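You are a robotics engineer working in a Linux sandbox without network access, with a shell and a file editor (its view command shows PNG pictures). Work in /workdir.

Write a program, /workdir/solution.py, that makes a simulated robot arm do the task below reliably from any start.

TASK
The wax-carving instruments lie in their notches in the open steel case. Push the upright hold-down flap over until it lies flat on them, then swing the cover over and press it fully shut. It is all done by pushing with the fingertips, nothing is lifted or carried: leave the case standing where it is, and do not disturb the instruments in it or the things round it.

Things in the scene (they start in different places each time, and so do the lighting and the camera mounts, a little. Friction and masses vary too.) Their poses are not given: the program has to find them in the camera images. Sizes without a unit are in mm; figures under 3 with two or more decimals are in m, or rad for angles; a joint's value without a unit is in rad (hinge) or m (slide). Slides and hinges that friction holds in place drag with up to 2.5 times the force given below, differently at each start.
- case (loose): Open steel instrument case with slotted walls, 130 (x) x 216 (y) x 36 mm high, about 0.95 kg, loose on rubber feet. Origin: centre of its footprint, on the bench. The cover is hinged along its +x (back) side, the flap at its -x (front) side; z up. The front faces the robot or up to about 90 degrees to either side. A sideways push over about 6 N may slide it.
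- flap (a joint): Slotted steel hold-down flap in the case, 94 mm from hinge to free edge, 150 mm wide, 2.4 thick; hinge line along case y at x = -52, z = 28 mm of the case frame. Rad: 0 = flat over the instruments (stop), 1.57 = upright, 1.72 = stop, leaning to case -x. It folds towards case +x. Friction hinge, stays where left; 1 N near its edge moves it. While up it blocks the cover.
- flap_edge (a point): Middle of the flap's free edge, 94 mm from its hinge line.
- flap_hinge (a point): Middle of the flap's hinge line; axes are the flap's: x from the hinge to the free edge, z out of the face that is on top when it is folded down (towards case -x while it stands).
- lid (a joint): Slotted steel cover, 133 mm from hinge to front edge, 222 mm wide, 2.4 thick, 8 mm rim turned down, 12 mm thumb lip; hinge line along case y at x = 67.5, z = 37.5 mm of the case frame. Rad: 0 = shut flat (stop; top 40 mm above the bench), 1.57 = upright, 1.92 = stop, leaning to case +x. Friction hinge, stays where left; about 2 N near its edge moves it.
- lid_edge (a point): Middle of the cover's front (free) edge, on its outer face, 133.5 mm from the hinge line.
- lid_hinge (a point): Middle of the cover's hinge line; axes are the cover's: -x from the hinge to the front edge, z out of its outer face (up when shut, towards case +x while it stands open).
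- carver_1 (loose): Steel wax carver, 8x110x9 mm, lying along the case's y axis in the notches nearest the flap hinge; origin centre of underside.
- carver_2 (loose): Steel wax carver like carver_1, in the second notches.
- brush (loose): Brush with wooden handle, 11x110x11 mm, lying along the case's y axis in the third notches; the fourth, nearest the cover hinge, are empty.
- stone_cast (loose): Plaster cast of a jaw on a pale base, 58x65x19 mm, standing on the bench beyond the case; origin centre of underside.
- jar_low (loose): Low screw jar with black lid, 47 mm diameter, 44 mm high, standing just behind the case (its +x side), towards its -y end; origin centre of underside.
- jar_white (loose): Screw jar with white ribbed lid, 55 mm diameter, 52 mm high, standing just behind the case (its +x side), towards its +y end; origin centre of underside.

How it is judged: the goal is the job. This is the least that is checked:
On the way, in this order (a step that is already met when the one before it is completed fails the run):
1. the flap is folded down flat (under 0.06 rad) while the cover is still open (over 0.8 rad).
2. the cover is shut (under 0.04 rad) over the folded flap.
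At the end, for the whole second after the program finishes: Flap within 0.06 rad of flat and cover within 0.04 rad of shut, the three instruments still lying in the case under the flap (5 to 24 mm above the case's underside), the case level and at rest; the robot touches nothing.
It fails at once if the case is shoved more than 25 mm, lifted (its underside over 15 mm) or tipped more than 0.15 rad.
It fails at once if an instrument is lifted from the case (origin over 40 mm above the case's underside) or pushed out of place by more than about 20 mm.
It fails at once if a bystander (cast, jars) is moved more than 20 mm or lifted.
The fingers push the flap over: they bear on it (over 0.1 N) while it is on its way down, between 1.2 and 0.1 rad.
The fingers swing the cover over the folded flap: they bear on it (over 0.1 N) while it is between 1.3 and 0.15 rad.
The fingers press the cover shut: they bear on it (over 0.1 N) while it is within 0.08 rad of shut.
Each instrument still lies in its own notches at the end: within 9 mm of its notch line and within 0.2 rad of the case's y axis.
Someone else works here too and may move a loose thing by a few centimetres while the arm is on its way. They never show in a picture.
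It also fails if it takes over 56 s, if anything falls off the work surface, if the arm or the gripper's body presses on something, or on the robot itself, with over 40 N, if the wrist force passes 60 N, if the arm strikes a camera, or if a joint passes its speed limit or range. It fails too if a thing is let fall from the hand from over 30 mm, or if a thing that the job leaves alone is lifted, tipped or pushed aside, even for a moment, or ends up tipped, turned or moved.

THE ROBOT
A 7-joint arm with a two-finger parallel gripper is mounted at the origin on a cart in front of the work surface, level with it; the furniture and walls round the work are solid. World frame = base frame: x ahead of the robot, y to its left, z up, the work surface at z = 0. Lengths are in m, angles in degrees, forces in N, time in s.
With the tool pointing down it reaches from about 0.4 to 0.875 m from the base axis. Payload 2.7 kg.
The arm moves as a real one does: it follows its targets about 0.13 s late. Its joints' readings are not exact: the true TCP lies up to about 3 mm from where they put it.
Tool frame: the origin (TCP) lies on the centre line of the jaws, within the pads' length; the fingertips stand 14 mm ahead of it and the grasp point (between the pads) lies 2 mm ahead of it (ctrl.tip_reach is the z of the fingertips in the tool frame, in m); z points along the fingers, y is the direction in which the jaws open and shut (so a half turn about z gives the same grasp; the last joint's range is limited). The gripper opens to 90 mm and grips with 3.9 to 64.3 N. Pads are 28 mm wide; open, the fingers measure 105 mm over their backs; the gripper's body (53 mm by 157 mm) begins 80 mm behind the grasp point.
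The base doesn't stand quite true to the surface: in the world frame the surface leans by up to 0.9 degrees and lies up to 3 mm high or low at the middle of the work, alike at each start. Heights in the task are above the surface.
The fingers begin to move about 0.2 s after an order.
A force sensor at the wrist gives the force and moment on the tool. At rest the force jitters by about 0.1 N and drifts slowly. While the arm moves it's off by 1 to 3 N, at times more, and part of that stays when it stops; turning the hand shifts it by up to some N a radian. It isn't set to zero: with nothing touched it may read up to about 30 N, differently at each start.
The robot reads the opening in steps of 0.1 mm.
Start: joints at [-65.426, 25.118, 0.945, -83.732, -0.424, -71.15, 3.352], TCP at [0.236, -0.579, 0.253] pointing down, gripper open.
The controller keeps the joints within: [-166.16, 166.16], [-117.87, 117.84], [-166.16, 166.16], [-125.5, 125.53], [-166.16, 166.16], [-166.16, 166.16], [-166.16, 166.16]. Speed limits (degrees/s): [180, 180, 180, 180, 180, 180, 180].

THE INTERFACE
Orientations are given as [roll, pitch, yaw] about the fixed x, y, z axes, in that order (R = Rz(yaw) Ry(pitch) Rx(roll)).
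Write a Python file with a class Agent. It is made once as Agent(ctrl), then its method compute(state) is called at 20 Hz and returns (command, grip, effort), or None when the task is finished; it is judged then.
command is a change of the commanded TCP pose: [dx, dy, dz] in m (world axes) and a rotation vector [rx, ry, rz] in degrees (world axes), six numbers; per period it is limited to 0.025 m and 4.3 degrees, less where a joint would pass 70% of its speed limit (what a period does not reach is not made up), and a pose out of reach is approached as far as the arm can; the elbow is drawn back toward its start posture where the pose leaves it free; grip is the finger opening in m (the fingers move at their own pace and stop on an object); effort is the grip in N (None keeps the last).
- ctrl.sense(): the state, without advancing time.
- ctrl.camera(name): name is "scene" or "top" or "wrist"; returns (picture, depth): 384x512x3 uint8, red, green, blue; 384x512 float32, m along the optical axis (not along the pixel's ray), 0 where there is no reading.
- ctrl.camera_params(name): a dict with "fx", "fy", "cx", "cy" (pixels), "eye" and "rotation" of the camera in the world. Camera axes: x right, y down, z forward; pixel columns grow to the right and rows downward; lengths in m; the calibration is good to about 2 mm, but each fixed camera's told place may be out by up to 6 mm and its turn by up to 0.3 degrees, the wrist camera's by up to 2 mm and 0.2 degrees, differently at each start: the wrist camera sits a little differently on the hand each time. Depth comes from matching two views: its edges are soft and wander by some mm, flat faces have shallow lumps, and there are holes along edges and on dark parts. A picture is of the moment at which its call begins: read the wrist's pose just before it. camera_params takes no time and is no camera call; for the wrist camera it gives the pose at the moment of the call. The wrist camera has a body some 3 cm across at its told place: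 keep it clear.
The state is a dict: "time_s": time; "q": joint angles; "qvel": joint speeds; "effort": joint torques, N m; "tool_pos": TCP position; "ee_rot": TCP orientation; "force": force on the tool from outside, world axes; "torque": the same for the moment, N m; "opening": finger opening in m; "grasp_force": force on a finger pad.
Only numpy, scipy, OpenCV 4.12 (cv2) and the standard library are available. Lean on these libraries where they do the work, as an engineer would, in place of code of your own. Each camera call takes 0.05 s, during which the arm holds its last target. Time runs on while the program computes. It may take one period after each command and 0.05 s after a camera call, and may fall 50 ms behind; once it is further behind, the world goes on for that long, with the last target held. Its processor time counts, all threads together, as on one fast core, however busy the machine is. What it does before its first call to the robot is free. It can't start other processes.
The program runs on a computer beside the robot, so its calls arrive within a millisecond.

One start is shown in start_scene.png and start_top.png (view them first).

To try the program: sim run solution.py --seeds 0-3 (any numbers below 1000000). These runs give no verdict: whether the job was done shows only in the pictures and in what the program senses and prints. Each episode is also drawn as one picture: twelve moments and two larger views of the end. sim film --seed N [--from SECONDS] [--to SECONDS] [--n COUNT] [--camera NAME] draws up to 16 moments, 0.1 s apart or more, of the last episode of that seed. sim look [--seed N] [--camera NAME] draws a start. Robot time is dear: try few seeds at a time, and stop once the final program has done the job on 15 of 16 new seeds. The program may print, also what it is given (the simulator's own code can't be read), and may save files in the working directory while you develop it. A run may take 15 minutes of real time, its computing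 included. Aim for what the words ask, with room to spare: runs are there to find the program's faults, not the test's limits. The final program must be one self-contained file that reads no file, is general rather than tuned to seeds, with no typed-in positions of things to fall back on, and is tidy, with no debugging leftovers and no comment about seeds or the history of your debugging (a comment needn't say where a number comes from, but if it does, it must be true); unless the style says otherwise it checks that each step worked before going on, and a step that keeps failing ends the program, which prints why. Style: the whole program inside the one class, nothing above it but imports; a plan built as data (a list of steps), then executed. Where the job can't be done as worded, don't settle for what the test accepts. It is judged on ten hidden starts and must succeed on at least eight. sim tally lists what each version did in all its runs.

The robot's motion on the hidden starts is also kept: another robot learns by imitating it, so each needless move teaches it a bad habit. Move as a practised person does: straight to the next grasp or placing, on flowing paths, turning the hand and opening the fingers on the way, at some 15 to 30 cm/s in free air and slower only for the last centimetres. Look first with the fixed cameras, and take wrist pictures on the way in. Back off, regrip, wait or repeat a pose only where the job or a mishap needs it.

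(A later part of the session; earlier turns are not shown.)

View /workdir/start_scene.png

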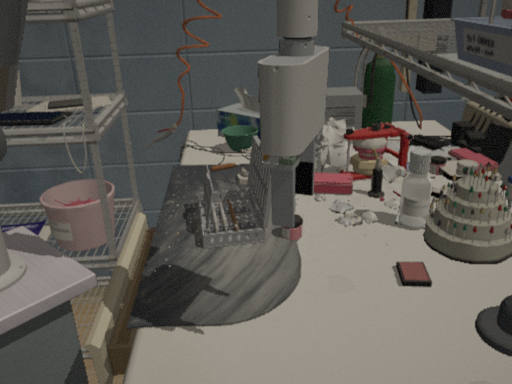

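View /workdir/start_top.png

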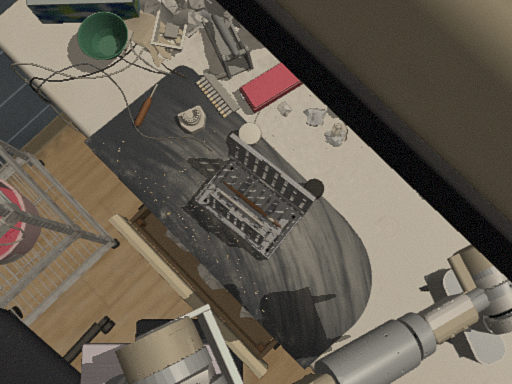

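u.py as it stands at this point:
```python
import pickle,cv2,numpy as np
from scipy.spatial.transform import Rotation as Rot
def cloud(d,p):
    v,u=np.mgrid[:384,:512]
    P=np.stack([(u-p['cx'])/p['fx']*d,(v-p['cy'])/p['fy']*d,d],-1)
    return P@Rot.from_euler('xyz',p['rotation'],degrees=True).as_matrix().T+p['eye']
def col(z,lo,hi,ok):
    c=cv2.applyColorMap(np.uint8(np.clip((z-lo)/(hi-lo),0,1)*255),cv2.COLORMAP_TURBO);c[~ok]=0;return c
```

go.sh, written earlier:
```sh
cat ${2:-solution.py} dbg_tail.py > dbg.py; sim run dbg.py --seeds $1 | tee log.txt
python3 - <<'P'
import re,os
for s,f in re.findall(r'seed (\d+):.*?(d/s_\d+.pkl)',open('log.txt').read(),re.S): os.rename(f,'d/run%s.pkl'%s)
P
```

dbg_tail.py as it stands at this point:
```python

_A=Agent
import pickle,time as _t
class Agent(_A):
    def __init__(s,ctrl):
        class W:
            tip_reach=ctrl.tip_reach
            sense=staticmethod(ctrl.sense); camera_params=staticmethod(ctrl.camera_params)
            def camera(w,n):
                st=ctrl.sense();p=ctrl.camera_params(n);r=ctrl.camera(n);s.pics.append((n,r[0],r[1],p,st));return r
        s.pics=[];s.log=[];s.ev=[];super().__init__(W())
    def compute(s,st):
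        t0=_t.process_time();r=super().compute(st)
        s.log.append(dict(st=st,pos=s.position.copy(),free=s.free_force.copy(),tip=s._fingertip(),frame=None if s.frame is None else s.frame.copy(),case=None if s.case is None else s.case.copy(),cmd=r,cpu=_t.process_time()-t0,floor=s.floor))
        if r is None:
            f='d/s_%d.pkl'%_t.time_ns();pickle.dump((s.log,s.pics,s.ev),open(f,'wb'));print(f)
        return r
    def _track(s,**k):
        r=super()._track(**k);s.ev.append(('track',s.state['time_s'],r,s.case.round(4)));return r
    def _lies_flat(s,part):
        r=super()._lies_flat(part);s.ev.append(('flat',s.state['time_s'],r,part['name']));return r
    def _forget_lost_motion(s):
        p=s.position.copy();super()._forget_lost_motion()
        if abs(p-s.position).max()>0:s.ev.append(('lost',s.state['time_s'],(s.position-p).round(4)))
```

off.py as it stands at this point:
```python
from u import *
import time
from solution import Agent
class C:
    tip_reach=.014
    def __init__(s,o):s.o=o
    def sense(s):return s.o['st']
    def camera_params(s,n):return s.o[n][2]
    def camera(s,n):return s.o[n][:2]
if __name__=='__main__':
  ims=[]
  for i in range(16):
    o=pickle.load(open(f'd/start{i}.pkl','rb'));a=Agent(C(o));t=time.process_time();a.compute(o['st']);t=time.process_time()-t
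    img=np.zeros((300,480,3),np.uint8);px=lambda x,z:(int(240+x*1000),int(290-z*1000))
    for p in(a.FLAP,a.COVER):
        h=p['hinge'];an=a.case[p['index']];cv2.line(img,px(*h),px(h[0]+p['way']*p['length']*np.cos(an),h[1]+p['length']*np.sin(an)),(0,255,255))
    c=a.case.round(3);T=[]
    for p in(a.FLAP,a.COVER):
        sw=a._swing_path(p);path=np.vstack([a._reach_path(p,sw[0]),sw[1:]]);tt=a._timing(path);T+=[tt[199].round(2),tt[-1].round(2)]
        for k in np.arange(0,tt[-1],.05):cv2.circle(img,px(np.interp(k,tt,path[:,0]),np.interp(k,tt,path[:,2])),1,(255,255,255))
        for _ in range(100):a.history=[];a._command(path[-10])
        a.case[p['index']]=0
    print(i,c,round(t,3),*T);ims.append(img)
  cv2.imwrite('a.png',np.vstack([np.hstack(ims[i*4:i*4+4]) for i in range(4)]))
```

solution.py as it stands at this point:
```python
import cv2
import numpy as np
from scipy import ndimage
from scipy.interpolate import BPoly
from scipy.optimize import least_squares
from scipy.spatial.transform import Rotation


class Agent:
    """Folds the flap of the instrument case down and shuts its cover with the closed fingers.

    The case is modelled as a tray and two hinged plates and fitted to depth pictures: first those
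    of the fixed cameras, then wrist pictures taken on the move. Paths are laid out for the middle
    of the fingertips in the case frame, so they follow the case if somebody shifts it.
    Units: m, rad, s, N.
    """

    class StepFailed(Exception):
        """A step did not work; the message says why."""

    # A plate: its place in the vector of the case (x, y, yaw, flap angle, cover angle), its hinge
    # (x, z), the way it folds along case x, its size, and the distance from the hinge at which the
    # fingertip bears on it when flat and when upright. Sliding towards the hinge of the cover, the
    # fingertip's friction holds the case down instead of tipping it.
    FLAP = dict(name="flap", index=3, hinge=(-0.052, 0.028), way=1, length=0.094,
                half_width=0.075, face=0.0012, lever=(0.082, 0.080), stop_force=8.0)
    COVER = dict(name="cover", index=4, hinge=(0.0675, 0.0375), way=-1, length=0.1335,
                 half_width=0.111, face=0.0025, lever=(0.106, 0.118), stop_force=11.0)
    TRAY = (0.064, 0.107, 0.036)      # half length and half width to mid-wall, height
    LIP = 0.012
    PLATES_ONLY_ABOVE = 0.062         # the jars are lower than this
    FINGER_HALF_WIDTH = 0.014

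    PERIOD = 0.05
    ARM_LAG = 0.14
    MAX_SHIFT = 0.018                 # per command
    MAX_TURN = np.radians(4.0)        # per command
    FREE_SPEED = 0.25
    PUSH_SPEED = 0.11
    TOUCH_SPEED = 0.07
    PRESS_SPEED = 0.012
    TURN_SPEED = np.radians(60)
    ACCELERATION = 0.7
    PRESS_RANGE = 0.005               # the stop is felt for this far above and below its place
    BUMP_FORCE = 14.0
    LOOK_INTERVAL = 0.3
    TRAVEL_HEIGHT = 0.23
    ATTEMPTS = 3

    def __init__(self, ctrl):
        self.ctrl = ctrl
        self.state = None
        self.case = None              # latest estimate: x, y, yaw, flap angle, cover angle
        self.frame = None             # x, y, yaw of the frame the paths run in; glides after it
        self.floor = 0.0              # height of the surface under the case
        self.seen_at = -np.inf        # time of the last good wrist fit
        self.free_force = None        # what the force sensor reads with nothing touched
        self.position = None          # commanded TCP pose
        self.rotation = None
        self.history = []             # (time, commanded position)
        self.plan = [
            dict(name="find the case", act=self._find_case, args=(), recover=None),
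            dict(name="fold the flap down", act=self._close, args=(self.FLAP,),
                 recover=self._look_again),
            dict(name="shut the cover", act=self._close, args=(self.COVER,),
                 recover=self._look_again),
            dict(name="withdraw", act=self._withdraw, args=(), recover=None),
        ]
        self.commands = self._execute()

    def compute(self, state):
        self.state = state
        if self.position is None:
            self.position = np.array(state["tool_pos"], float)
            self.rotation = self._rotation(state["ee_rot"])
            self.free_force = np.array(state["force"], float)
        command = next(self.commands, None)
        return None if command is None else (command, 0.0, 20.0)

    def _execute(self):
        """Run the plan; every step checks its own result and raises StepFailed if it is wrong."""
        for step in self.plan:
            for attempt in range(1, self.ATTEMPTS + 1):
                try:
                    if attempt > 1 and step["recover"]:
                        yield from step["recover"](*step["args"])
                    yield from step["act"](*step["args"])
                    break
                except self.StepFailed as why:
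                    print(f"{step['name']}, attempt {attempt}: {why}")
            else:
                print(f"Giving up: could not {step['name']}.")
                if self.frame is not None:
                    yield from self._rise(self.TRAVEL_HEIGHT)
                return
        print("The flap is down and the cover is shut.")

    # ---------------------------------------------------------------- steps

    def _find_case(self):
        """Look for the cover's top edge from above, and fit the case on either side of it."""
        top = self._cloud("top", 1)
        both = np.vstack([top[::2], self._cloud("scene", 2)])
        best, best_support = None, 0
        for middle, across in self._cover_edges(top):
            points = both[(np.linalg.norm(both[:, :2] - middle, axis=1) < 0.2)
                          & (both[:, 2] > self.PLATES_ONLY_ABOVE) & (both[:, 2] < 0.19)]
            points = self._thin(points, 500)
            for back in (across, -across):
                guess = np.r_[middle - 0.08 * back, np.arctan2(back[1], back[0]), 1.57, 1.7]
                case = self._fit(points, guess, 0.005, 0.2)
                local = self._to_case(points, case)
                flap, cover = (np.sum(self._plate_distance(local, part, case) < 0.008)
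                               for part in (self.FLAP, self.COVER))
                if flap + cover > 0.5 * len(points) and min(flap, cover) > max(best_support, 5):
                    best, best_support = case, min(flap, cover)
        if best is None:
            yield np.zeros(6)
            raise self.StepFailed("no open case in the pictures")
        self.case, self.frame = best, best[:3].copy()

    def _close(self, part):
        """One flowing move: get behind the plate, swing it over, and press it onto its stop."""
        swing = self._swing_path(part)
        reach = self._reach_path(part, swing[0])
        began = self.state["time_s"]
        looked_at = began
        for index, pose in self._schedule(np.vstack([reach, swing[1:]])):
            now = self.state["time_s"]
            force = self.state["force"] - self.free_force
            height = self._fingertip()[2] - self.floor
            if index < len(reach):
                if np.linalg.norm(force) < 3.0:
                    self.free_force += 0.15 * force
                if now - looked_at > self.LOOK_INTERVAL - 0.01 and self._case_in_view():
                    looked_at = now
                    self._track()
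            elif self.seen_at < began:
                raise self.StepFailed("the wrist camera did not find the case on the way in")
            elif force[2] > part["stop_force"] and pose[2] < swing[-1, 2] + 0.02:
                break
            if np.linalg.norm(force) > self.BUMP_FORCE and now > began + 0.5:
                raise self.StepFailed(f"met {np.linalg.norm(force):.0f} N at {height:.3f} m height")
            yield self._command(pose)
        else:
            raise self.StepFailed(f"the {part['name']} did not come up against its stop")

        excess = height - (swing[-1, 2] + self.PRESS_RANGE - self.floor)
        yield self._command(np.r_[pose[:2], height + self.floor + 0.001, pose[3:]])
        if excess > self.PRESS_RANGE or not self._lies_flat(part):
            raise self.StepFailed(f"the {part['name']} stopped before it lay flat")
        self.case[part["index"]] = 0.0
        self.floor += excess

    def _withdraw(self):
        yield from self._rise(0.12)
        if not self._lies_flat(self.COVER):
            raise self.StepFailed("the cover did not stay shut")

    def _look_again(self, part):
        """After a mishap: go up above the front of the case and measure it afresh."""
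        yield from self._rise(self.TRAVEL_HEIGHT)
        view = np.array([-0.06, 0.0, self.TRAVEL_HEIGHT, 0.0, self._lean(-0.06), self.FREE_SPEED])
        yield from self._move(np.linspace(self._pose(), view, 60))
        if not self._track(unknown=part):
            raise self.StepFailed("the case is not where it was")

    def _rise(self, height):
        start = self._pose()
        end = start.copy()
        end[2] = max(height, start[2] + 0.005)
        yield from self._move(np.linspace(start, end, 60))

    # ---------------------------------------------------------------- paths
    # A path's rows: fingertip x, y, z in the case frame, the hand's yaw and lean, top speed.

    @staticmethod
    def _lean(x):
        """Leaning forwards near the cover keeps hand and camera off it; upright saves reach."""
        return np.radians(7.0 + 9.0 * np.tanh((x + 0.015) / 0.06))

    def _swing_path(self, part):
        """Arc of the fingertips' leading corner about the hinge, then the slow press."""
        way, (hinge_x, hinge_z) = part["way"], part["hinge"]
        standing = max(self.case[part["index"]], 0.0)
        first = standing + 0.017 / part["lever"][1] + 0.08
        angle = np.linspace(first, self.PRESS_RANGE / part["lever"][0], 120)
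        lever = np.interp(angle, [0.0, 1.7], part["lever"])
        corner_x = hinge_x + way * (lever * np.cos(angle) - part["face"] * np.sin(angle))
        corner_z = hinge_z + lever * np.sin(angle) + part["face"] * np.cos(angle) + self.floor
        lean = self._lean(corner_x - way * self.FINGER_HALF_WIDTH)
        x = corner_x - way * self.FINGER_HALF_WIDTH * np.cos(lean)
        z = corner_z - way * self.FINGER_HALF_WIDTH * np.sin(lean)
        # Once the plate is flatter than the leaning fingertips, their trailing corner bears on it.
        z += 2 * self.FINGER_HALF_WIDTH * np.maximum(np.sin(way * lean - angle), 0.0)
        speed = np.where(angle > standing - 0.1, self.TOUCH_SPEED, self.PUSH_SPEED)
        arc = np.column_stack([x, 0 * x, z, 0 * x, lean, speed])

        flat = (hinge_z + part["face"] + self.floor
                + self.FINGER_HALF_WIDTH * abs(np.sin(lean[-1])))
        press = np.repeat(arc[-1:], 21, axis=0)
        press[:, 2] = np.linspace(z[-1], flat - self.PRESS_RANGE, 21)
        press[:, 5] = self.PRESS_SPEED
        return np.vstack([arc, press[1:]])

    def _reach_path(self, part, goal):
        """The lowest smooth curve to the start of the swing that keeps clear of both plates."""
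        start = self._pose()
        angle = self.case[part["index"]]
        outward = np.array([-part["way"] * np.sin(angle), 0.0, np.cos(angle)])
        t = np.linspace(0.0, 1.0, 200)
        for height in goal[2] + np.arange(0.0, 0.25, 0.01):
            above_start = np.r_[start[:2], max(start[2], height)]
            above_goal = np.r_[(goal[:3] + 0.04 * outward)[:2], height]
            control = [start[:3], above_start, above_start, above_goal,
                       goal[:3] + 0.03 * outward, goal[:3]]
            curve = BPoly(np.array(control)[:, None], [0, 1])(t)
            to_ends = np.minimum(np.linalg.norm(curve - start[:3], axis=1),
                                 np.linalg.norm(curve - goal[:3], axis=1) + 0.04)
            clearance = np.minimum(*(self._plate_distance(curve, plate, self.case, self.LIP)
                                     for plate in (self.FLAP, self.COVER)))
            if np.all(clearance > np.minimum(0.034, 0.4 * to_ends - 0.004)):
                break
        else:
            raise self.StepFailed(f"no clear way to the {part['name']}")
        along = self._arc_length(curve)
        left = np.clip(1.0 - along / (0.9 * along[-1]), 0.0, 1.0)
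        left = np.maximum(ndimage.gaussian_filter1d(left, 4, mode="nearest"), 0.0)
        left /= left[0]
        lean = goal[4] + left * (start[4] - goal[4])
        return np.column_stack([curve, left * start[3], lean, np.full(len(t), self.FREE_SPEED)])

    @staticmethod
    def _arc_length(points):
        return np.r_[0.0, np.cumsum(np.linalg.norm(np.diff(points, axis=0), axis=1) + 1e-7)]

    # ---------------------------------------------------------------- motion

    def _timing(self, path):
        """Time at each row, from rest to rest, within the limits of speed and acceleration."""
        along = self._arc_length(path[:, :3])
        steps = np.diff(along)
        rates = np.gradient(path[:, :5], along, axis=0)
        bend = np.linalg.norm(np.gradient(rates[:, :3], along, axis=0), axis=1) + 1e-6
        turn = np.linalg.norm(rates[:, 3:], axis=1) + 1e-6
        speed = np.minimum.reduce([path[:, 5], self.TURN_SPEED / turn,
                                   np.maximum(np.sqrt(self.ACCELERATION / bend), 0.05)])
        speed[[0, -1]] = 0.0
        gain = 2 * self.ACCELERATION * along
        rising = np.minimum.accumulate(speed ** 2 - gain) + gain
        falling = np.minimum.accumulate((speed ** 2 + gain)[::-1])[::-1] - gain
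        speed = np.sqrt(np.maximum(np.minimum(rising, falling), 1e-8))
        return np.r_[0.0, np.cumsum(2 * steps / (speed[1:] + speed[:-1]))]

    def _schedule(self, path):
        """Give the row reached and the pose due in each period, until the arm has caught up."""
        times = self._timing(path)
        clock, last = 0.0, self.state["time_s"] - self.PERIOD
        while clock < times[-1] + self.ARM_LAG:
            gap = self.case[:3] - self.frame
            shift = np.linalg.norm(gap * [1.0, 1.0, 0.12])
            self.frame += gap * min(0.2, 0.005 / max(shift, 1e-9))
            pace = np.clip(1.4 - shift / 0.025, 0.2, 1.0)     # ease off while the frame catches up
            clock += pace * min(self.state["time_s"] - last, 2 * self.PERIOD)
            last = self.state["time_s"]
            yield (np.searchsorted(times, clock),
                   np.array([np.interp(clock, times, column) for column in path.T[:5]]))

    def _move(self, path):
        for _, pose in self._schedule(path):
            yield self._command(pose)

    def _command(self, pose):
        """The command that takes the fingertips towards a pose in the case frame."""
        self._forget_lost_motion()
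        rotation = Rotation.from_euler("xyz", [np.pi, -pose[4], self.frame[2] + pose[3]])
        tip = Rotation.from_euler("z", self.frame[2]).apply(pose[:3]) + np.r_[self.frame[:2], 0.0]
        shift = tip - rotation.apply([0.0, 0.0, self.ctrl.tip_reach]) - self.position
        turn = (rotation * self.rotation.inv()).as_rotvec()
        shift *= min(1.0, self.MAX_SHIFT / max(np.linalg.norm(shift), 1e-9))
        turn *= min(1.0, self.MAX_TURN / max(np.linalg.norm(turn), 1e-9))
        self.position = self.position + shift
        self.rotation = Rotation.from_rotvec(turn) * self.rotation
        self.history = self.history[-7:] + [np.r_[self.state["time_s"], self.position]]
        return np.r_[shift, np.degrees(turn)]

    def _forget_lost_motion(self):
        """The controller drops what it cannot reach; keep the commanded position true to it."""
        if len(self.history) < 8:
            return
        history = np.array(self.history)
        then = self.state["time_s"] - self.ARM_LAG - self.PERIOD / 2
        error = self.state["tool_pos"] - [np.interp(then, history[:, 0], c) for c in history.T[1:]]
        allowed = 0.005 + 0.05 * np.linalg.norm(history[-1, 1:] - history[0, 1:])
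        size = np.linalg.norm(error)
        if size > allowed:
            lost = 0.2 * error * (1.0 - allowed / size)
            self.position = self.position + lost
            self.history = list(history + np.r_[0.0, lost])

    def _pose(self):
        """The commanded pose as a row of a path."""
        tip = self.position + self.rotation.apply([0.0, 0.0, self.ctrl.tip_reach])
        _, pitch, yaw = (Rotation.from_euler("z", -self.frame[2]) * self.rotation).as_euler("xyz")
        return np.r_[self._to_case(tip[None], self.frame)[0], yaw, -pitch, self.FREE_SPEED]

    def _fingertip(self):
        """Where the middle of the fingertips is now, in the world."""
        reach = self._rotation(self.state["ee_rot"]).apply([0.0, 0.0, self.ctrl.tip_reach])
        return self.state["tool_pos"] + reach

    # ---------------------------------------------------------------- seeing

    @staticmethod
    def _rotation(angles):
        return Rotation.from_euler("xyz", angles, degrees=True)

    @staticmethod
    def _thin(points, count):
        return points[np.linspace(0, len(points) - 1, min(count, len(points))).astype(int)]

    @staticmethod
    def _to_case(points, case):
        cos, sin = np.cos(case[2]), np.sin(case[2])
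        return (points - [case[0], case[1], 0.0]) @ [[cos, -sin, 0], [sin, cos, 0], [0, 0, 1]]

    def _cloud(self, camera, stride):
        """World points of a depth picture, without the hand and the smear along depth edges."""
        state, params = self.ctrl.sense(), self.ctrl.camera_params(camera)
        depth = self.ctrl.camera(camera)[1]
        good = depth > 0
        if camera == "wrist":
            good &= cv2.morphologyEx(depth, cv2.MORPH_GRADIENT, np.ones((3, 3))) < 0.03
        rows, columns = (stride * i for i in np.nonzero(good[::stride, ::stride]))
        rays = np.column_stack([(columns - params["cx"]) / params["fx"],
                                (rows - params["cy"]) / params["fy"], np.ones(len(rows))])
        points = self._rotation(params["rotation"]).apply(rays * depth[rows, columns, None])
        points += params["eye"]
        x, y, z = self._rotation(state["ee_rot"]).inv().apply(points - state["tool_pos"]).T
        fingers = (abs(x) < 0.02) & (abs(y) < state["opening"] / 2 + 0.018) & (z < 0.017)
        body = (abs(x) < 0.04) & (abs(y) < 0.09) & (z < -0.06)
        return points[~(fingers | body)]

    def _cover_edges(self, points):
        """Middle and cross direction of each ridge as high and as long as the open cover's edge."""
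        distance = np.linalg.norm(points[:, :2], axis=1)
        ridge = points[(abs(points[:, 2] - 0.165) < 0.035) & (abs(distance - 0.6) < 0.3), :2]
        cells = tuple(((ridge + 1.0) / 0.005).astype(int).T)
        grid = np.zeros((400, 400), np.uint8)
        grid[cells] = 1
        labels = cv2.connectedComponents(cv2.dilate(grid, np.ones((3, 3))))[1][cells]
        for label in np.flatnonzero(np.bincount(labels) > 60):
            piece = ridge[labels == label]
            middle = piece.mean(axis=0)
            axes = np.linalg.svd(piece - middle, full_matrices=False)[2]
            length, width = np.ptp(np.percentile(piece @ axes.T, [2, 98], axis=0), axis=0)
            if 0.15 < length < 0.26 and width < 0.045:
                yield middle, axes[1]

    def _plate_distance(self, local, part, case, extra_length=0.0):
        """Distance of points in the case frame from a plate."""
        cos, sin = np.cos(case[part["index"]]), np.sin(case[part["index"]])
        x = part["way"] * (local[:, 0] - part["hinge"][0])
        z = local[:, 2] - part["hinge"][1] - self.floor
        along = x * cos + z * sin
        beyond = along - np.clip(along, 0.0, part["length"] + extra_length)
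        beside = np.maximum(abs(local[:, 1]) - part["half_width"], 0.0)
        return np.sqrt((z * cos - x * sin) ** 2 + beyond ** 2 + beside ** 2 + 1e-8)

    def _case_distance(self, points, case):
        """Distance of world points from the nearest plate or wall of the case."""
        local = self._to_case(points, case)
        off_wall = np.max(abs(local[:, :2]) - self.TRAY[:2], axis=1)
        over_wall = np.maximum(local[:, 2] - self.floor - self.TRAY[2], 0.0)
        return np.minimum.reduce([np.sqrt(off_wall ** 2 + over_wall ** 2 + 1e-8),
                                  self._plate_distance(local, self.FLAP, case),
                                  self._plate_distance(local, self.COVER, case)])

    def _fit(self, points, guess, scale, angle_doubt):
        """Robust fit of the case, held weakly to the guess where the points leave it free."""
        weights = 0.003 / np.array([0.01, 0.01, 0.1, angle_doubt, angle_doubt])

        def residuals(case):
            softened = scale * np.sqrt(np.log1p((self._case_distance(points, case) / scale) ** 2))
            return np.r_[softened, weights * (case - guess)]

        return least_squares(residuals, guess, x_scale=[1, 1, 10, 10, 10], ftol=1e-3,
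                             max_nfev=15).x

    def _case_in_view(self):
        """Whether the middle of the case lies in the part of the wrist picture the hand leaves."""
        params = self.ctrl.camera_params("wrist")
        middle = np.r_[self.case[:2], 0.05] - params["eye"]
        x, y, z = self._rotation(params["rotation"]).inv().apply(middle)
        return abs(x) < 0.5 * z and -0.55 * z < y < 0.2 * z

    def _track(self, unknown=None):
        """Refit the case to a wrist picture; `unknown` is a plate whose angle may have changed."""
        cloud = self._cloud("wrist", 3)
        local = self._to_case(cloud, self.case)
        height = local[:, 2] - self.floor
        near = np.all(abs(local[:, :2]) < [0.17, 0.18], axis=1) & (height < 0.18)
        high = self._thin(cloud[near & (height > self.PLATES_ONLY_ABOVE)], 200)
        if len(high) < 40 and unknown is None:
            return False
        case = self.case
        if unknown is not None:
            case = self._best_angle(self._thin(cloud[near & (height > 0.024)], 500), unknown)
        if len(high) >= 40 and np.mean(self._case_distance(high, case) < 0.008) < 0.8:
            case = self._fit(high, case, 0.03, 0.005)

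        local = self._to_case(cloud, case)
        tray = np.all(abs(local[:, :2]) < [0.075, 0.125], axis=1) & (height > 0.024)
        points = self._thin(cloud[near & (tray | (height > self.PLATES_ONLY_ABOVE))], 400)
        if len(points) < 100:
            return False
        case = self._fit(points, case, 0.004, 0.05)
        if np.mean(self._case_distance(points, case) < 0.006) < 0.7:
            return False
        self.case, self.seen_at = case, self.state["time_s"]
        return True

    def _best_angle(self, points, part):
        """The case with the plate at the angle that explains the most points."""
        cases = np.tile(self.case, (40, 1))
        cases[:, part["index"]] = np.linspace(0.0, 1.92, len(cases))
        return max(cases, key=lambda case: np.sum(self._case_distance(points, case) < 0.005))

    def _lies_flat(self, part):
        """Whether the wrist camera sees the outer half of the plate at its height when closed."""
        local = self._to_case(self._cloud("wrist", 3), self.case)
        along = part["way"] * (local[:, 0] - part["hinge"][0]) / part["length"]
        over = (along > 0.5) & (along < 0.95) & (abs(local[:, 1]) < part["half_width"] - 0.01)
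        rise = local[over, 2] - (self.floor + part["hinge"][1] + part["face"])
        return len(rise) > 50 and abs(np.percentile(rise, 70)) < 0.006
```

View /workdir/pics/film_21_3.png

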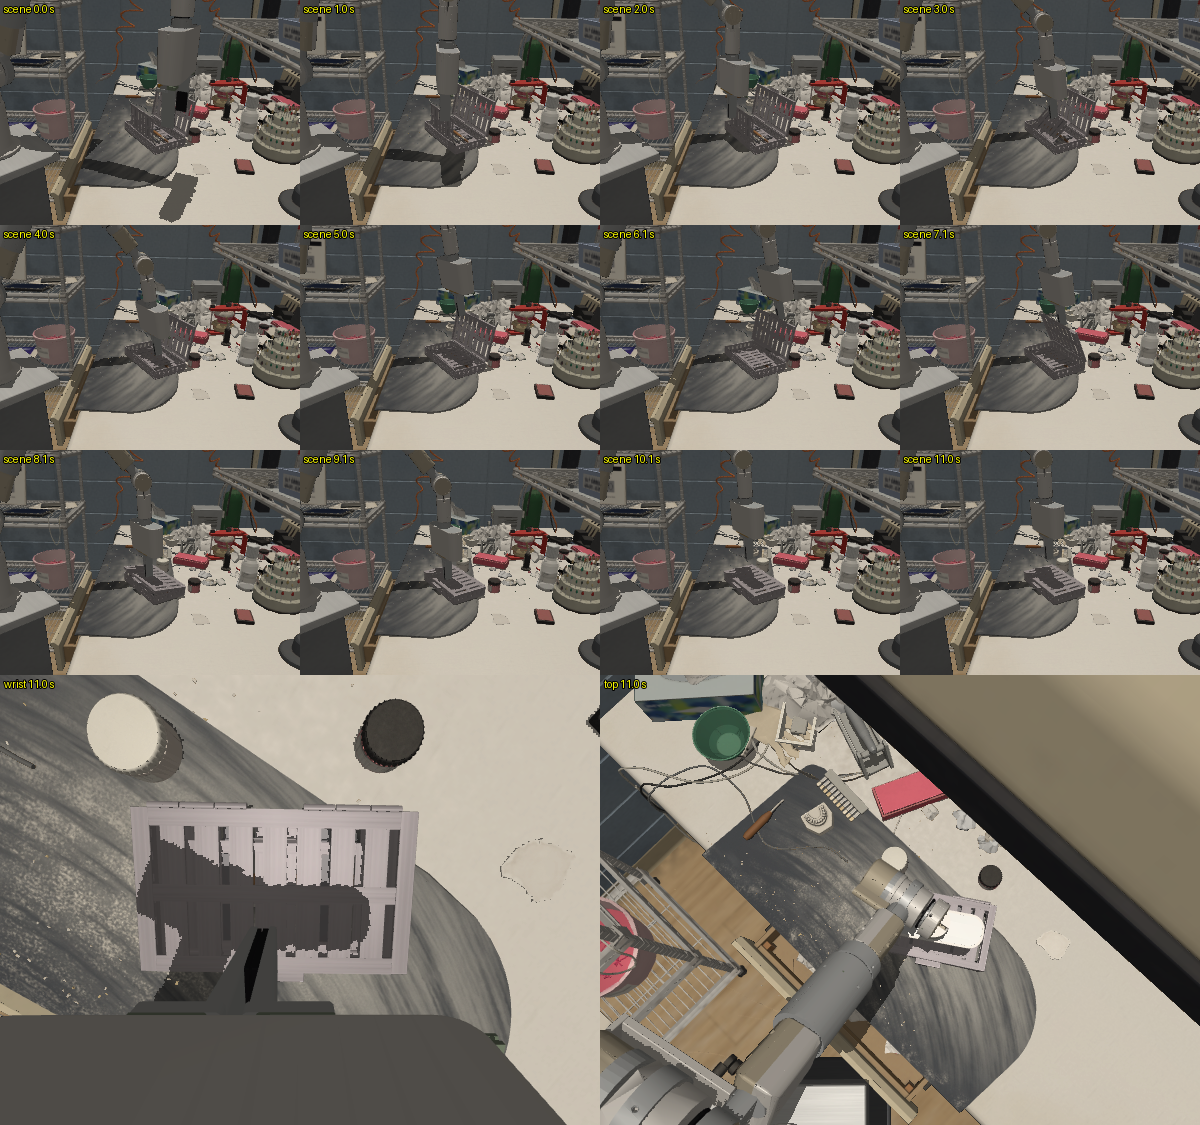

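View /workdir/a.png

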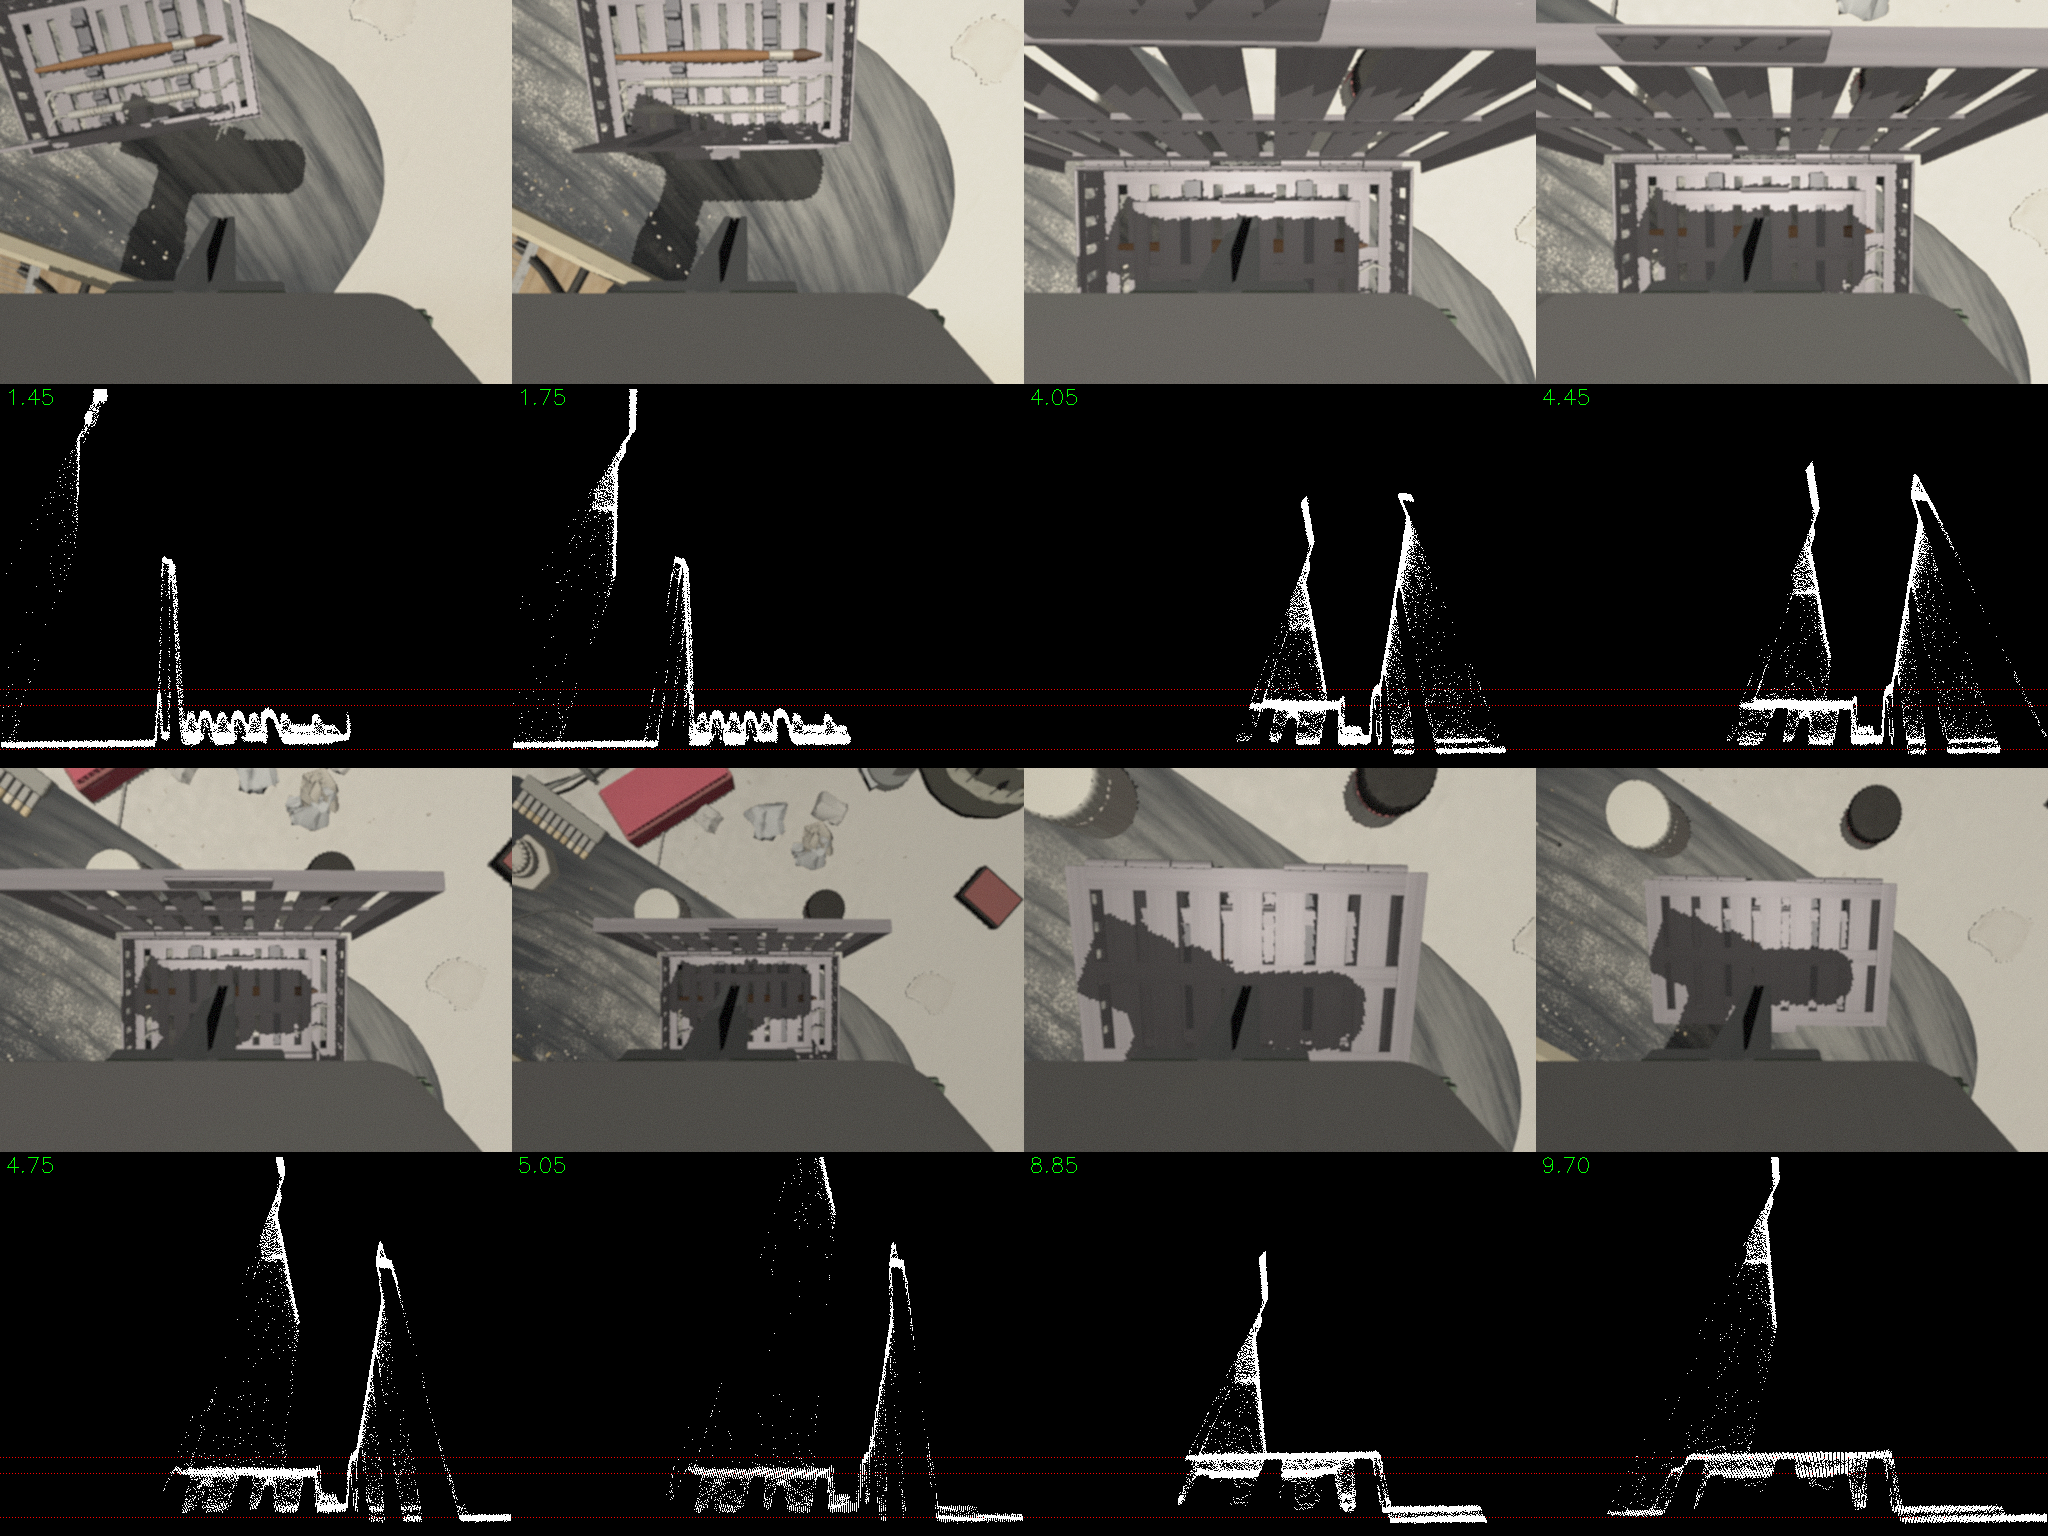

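```bash
cd /workdir; cat > k2.py <<'E'
from u import *
from scipy.optimize import least_squares
L=[]
for k in(0,1):
    c,log,pics=pickle.load(open(f'd/probe{k}.pkl','rb'));L+=[s for s,_ in log]
L+=[l['st'] for l in pickle.load(open('d/run3.pkl','rb'))[0]]
q=np.array([s['q'] for s in L]);P=np.array([s['tool_pos'] for s in L]);Z=Rot.from_euler('xyz',[s['ee_rot'] for s in L],degrees=True).apply([0,0,1])
def f(p):
    W=P-p[0]*Z;d=np.hypot(np.hypot(W[:,0],W[:,1]),W[:,2]-p[1]);return np.polyval(p[2:],d-.45)-q[:,3]
s=least_squares(f,[.3,.3,0,130,-115]);print(s.x,abs(s.fun).max(),s.fun.std())
for r in(.36,.38,.40,.42,.44,.46):
    print(r,[np.polyval(s.x[2:],np.hypot(r,z+s.x[0]-s.x[1])-.45).round(1) for z in(.05,.12,.2)])
E
python3 k2.py
cat > pert.py <<'E'
import sys,time
from u import *
from solution import Agent
from off import C
np.set_printoptions(suppress=True,precision=3)
rng=np.random.default_rng(0)
for sd in sys.argv[1:]:
  log,pics,ev=pickle.load(open(f'd/run{sd}.pkl','rb'))
  for e in ev:
    if e[0]!='track':continue
    n,im,d,p,st=min(pics,key=lambda k:abs(k[4]['time_s']-e[1]))
    if n!='wrist':continue
    out=[];tm=0
    for k in range(20):
        a=Agent(C({'st':st,'wrist':(im,d,p)}));a.state=st;an=rng.uniform(0,7)
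        a.case=e[3]+np.r_[np.array([np.cos(an),np.sin(an)])*rng.uniform(.02,.05),rng.uniform(-.2,.2),rng.normal(0,.03,2)]
        t=time.process_time();r=a._track();tm=max(tm,time.process_time()-t);dd=a.case-e[3];dd[:2]=Agent._to_case(np.r_[a.case[:2],0][None],e[3])[0,:2]
        out.append(np.r_[r,abs(dd)])
    out=np.array(out);ok=out[:,0]>0
    print(sd,e[1],e[2],'ok',ok.mean(),'max err',out[ok,1:].max(0) if ok.any() else '','cpu %.3f'%tm)
E
OMP_NUM_THREADS=1 python3 pert.py 3
```

```text
[   0.27709686    0.23095431  136.76413722  128.11962345 -123.06513979] 2.386083113164787 0.9741377843101289
0.36 [np.float64(-132.2), np.float64(-129.5), np.float64(-124.8)]
0.38 [np.float64(-130.0), np.float64(-127.4), np.float64(-122.7)]
0.4 [np.float64(-127.8), np.float64(-125.2), np.float64(-120.5)]
0.42 [np.float64(-125.5), np.float64(-122.9), np.float64(-118.2)]
0.44 [np.float64(-123.0), np.float64(-120.4), np.float64(-115.7)]
0.46 [np.float64(-120.5), np.float64(-117.8), np.float64(-113.2)]
3 1.45 True ok 0.95 max err [0.    0.    0.001 0.002 0.066] cpu 0.015
3 1.75 True ok 1.0 max err [0.    0.    0.001 0.003 0.071] cpu 0.012
3 4.45 True ok 1.0 max err [0.    0.    0.003 0.023 0.003] cpu 0.011
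3 4.75 True ok 1.0 max err [0.    0.    0.002 0.017 0.001] cpu 0.011
3 5.05 True ok 1.0 max err [0.    0.    0.002 0.021 0.003] cpu 0.010
```

```bash
cd /workdir; python3 - <<'E'
s=open('solution.py').read()
def rep(a,b):
    global s
    assert s.count(a)==1,(a,s.count(a));s=s.replace(a,b)
rep(s[s.index("    # A plate: its place"):s.index("    TRAY =")],'''    # A plate: its place in the vector of the case (x, y, yaw, flap angle, cover angle), its hinge
    # (x, z), the way it folds along case x, its size, the height of its face over the hinge line,
    # how far from the hinge the fingertips bear on it, how far they slide towards the hinge as it
    # starts to move (their friction then holds the case down), the force that marks its stop and
    # the angle that counts as flat.
    FLAP = dict(name="flap", index=3, hinge=(-0.052, 0.028), way=1, length=0.094,
                half_width=0.075, face=0.0012, lever=0.078, slide=0.003, stop_force=7.0, flat=0.06)
    COVER = dict(name="cover", index=4, hinge=(0.0675, 0.0375), way=-1, length=0.1335,
                 half_width=0.111, face=0.0025, lever=0.107, slide=0.015, stop_force=11.0,
                 flat=0.04)
''')
rep("    FINGER_HALF_WIDTH = 0.014\n","""    FINGER_HALF_WIDTH = 0.014
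    WRIST_BACK = 0.29                 # from the fingertips to the wrist
    WRIST_MIN_RADIUS = 0.425          # nearer to the base axis, the elbow meets its limit
""")
rep("    PRESS_RANGE = 0.005               # the stop is felt for this far above and below its place\n",
"""    PRESS_ABOVE = 0.004               # the slow press begins this far above the expected stop
    PRESS_BELOW = 0.008               # and gives up this far below it
""")
rep("        self.position = None          # commanded TCP pose\n","        self.pose = None              # commanded pose in the case frame, as in a path's row\n        self.position = None          # commanded TCP pose in the world\n")
rep("        self.case, self.frame = best, best[:3].copy()\n","""        self.case, self.frame = best, best[:3].copy()
        _, pitch, yaw = (Rotation.from_euler("z", -best[2]) * self.rotation).as_euler("xyz")
        self.pose = np.r_[self._to_case(self._fingertip(), best), yaw, -pitch]
""")
rep(s[s.index("    def _pose(self):"):s.index("    def _fingertip")],"")
rep("""        excess = height - (swing[-1, 2] + self.PRESS_RANGE - self.floor)
        yield self._command(np.r_[pose[:2], height + self.floor + 0.001, pose[3:]])
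        if excess > self.PRESS_RANGE or not self._lies_flat(part):
""","""        yield self._command(np.r_[pose[:2], height + 0.001, pose[3:]])
        excess = height - (swing[-1, 2] + self.PRESS_BELOW)
        if excess > 0.007 or not self._lies_flat(part):
""")
rep("self._fingertip()[2] - self.floor","self._fingertip()[2]")
rep("pose[2] < swing[-1, 2] + 0.02","height < swing[-1, 2] + 0.02")
rep("self._reach_path(part, swing[0])","self._reach_path(part, swing)")
rep("""        view = np.array([-0.06, 0.0, self.TRAVEL_HEIGHT, 0.0, self._lean(-0.06), self.FREE_SPEED])
        yield from self._move(np.linspace(self._pose(), view, 60))
""","""        yield from self._move([-0.04, 0.0, self.TRAVEL_HEIGHT, 0.0, self._lean(-0.04)])
""")
rep("""        start = self._pose()
        end = start.copy()
        end[2] = max(height, start[2] + 0.005)
        yield from self._move(np.linspace(start, end, 60))
""","""        yield from self._move(np.r_[self.pose[:2], max(height, self.pose[2]), self.pose[3:]])
""")
rep("""    def _move(self, path):
""",'''    def _move(self, goal):
        """Go straight to a pose in the case frame."""
        path = np.column_stack([np.linspace(self.pose, goal, 60), np.full(60, self.FREE_SPEED)])
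''')
rep("""        first = standing + 0.017 / part["lever"][1] + 0.08
        angle = np.linspace(first, self.PRESS_RANGE / part["lever"][0], 120)
        lever = np.interp(angle, [0.0, 1.7], part["lever"])
""","""        first = standing + 0.08 + 0.015 / part["lever"]
        angle = np.linspace(first, self.PRESS_ABOVE / part["lever"], 120)
        lever = part["lever"] + part["slide"] * np.maximum(1.0 + (angle - standing) / 0.8, 0.0) ** 2
""")
rep("flat - self.PRESS_RANGE","flat - self.PRESS_BELOW")
rep("def _reach_path(self, part, goal):","def _reach_path(self, part, swing):")
rep("""        start = self._pose()
        angle = self.case[part["index"]]
        outward = np.array([-part["way"] * np.sin(angle), 0.0, np.cos(angle)])
""","""        start, goal = self.pose, swing[0]
        outward = swing[0, :3] - swing[1, :3]
        outward /= np.linalg.norm(outward)
""")
rep("""        shift = tip - rotation""","""        wrist = tip - rotation.apply([0.0, 0.0, self.WRIST_BACK])
        radius = np.linalg.norm(wrist[:2])
        relief = max(self.WRIST_MIN_RADIUS - radius, 0.0) / self.WRIST_BACK
        rotation = Rotation.from_rotvec(np.cross([0, 0, relief], wrist / radius)) * rotation
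        shift = tip - rotation""")
rep("        self.position = self.position + shift\n","        self.pose, self.position = pose, self.position + shift\n")
rep("allowed = 0.005 + 0.05 *","allowed = 0.007 + 0.08 *")
rep(s[s.index("    def _case_in_view"):s.index("    def _track")],'''    def _case_in_view(self):
        """Whether the front of the tray lies in the part of the wrist picture the hand leaves."""
        params = self.ctrl.camera_params("wrist")
        front = Rotation.from_euler("z", self.case[2]).apply([-0.02, 0.0, 0.04])
        ray = front + np.r_[self.case[:2], 0.0] - params["eye"]
        x, y, z = self._rotation(params["rotation"]).inv().apply(ray)
        return abs(x) < 0.65 * z and -0.6 * z < y < 0.25 * z

''')
rep(s[s.index("    def _lies_flat"):],'''    def _lies_flat(self, part):
        """Whether the wrist camera sees the plate level and at its height when closed."""
        local = self._to_case(self._cloud("wrist", 2), self.case)
        along = part["way"] * (local[:, 0] - part["hinge"][0])
        rise = local[:, 2] - (self.floor + part["hinge"][1] + part["face"])
        over = ((along > 0.015) & (along < part["length"] - 0.008)
                & (abs(local[:, 1]) < part["half_width"] - 0.01))
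        face = over & (abs(rise) < 0.008)
        if face.sum() < max(100, 0.4 * over.sum()):
            return False
        line = least_squares(lambda p: np.polyval(p, along[face]) - rise[face], [0.0, 0.0],
                             loss="cauchy", f_scale=0.001).x
        return abs(line[0]) < part["flat"]
''')
open('solution.py','w').write(s)
E
python3 - <<'E'
s=open('/workdir/dbg_tail.py').read()
s=s.replace("r=super()._lies_flat(part);s.ev.append(('flat',s.state['time_s'],r,part['name']))","LS.clear();r=super()._lies_flat(part);s.ev.append(('flat',s.state['time_s'],r,part['name'],LS[-1].round(4) if LS else None,round(s._fingertip()[2],4)))")
s=s.replace("_A=Agent","_A=Agent\nLS=[];_ls=least_squares\ndef least_squares(*a,**k):\n    r=_ls(*a,**k);LS[:]=[r.x];return r")
open('/workdir/dbg_tail.py','w').write(s)
E
sed -i 's/a._reach_path(p,sw\[0\])/a._reach_path(p,sw)/; s/a._command(path\[-10\])/a._command(path[-10,:5])/' off.py; OMP_NUM_THREADS=1 python3 off.py | tail -3
cat > sm.py <<'E'
import sys
from u import *
from solution import Agent
np.set_printoptions(suppress=True,linewidth=160)
for sd in sys.argv[1:]:
    log,pics,ev=pickle.load(open(f'd/run{sd}.pkl','rb'));c0=log[0]['case']
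    print('== seed',sd,'first',c0.round(3),'r %.3f'%np.hypot(*c0[:2]),'q4min %.1f'%min(l['st']['q'][3] for l in log),'cpu',sorted(round(l['cpu'],3) for l in log)[-2:],'lost',sum(e[2] for e in ev if e[0]=='lost'))
    for e in ev:
        if e[0]=='track':print('   track %.2f'%e[1],int(e[2]),(Agent._to_case(np.r_[e[3][:2],0],c0)[:2]*1000).round(1),(e[3]-c0)[2].round(3),e[3][3:].round(3))
        if e[0]=='flat':print('  ',*e)
    F=np.array([Rot.from_euler('z',-l['frame'][2]).apply(l['st']['force']-l['free']) for l in log]);T=np.array([Agent._to_case(l['tip'],l['frame']) for l in log])
    fl=np.array([l['case'][3]<.3 for l in log]);m=fl&(T[:,2]>.13)&(T[:,2]<.17)&(T[:,0]>.04)&(T[:,0]<.11)
    print('   cover early force mean',F[m].mean(0).round(1),'max horiz %.1f'%np.hypot(*F[m,:2].T).max())
E
sh go.sh 0-2; sh go.sh 11-12; python3 sm.py 0 1 2 11 12
```

```text
13 [ 0.502 -0.231 -1.139  1.651  1.645] 0.031 2.58 5.02 1.75 4.92
14 [ 0.502 -0.281  0.589  1.501  1.599] 0.027 2.03 4.36 1.75 4.88
15 [ 0.492 -0.235 -1.738  1.615  1.64 ] 0.033 2.85 5.27 1.75 4.92
seed 0: ran (11.35 s)
  peaks (forces smoothed over 0.04 s; joint_speed as a share of its limit): {'wrist_N': 16.05, 'joint_speed': 0.31}
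  printed:
    The flap is down and the cover is shut.
    d/s_1799216972436362642.pkl
seed 1: ran (11.25 s)
  peaks (forces smoothed over 0.04 s; joint_speed as a share of its limit): {'wrist_N': 16.11, 'joint_speed': 0.24}
  printed:
    The flap is down and the cover is shut.
    d/s_1799216971563920794.pkl
seed 2: ran (11.4 s)
  peaks (forces smoothed over 0.04 s; joint_speed as a share of its limit): {'wrist_N': 16.75, 'joint_speed': 0.27}
  printed:
    The flap is down and the cover is shut.
    d/s_1799216976781560523.pkl
seed 0 drawn, picture: /workdir/pics/film_24_0.png
seed 1 drawn, picture: /workdir/pics/film_24_1.png
seed 2 drawn, picture: /workdir/pics/film_24_2.png
3 run
seed 11: ran (11.0 s)
  peaks (forces smoothed over 0.04 s; joint_speed as a share of its limit): {'wrist_N': 15.61, 'joint_speed': 0.33}
  printed:
    The flap is down and the cover is shut.
    d/s_1799217000648295220.pkl
seed 12: ran (11.4 s)
  peaks (forces smoothed over 0.04 s; joint_speed as a share of its limit): {'wrist_N': 16.48, 'joint_speed': 0.25}
  printed:
    The flap is down and the cover is shut.
    d/s_1799216997243155253.pkl
seed 11 drawn, picture: /workdir/pics/film_26_11.png
seed 12 drawn, picture: /workdir/pics/film_26_12.png
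2 run
== seed 0 first [ 0.489 -0.303 -1.837  1.626  1.654] r 0.576 q4min -105.2 cpu [0.014, 0.053] lost [-0.0005 -0.0011  0.0008]
   track 1.05 1 [-2.6  5.3] -0.012 [1.556 1.685]
   track 1.35 1 [-3.   0.4] -0.012 [1.549 1.682]
   track 1.65 1 [-3.9  0.6] -0.013 [1.543 1.676]
   track 1.95 1 [-5.9  0.5] -0.012 [1.52  1.669]
   track 2.25 1 [-6.   0.5] -0.014 [1.527 1.673]
   track 2.55 1 [-7.2  0.3] -0.014 [1.516 1.693]
   flat 4.65 True flap [-0.0396  0.0013] 0.0303
   track 5.20 1 [-6.2  0.1] -0.013 [0.019 1.674]
   track 5.50 1 [-6.4 -0.1] -0.012 [0.018 1.673]
   flat 9.15 True cover [0.0084 0.0003] 0.0401
   flat 10.0 True cover [0.0081 0.0001] 0.1171
   cover early force mean [ 1.6 -0.9  3.1] max horiz 4.7
== seed 1 first [ 0.48  -0.206  0.854  1.649  1.705] r 0.523 q4min -113.5 cpu [0.014, 0.046] lost [ 0.     -0.0001  0.    ]
   track 1.95 1 [-6.8 -8.7] -0.001 [1.597 1.705]
   track 2.25 1 [-6.  -7.8] -0.004 [1.598 1.705]
   flat 4.4 True flap [ 0.0067 -0.    ] 0.0308
   track 4.90 1 [-6.  -7.9] -0.005 [0.037 1.72 ]
   track 5.20 1 [-5.6 -7.6] -0.002 [0.043 1.715]
   track 5.50 1 [-5.7 -7.5] -0.001 [0.04  1.717]
   flat 9.05 True cover [-0.0109  0.002 ] 0.04
   flat 9.9 True cover [-0.0113  0.0026] 0.1184
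   cover early force mean [1.9 0.5 2.7] max horiz 3.4
== seed 2 first [ 0.468 -0.296 -1.643  1.676  1.723] r 0.553 q4min -110.2 cpu [0.015, 0.05] lost [-0.0003 -0.0006  0.0008]
   track 1.00 1 [2.5 0.3] 0.008 [1.653 1.729]
   track 1.30 1 [1.8 0.1] 0.007 [1.64  1.727]
   track 1.60 1 [-0.4  0. ] 0.011 [1.616 1.72 ]
   track 1.90 1 [-1.1  0.8] 0.011 [1.617 1.716]
   track 2.20 1 [-1.4  0.3] 0.009 [1.621 1.719]
   track 2.50 1 [-3.   0.5] 0.01 [1.606 1.715]
   flat 4.65 True flap [-0.039   0.0005] 0.0302
   track 5.15 1 [-1.5 -0.6] 0.008 [0.007 1.719]
   track 5.45 1 [-2.1  0.7] 0.01 [0.008 1.723]
   track 5.75 1 [-2.5  1.1] 0.009 [0.006 1.724]
   flat 9.2 True cover [ 0.0046 -0.0003] 0.0399
   flat 10.05 True cover [ 0.0053 -0.0002] 0.1172
   cover early force mean [ 2.7 -0.5  4.1] max horiz 4.4
== seed 11 first [ 0.454 -0.272 -1.8    1.401  1.629] r 0.529 q4min -111.7 cpu [0.013, 0.043] lost [-0.0002 -0.0004  0.0006]
   track 1.30 1 [-0.7  4.9] -0.013 [1.427 1.626]
   track 1.60 1 [-1.5  5.6] -0.014 [1.426 1.625]
   track 1.90 1 [-3.4  5.5] -0.015 [1.402 1.612]
   track 2.20 1 [-4.4  4.8] -0.014 [1.406 1.62 ]
   flat 4.45 True flap [-0.0096 -0.0021] 0.03
   track 4.95 1 [-4.8  4.6] -0.02 [0.002 1.625]
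   track 5.25 1 [-5.3  5.8] -0.015 [-0.003  1.626]
   track 5.55 1 [-5.9  6.2] -0.014 [-0.003  1.628]
   flat 8.8 True cover [ 0.0081 -0.0012] 0.04
   flat 9.65 True cover [ 0.0077 -0.0016] 0.1174
   cover early force mean [ 1.7 -1.   3.3] max horiz 3.7
== seed 12 first [ 0.464 -0.216 -1.358  1.518  1.64 ] r 0.512 q4min -116.9 cpu [0.015, 0.051] lost [ 0.     -0.0002  0.0002]
   track 1.30 1 [4.9 4. ] -0.021 [1.554 1.646]
   track 1.60 1 [4.3 3.5] -0.023 [1.532 1.644]
   track 1.90 1 [3.  3.8] -0.022 [1.522 1.626]
   track 2.20 1 [1.4 4. ] -0.023 [1.504 1.64 ]
   track 2.50 1 [-0.2  3.5] -0.02 [1.498 1.667]
   flat 4.7 True flap [-0.0026  0.0007] 0.0304
   track 5.20 1 [0.1 3.5] -0.025 [0.041 1.645]
   track 5.50 1 [0.2 4.2] -0.02 [0.041 1.639]
   track 5.80 1 [-1.1  4.8] -0.018 [0.04  1.646]
   flat 9.2 True cover [0.0002 0.0019] 0.0402
   flat 10.05 True cover [0.0016 0.0017] 0.1177
   cover early force mean [2.4 0.4 4.1] max horiz 4.4
```

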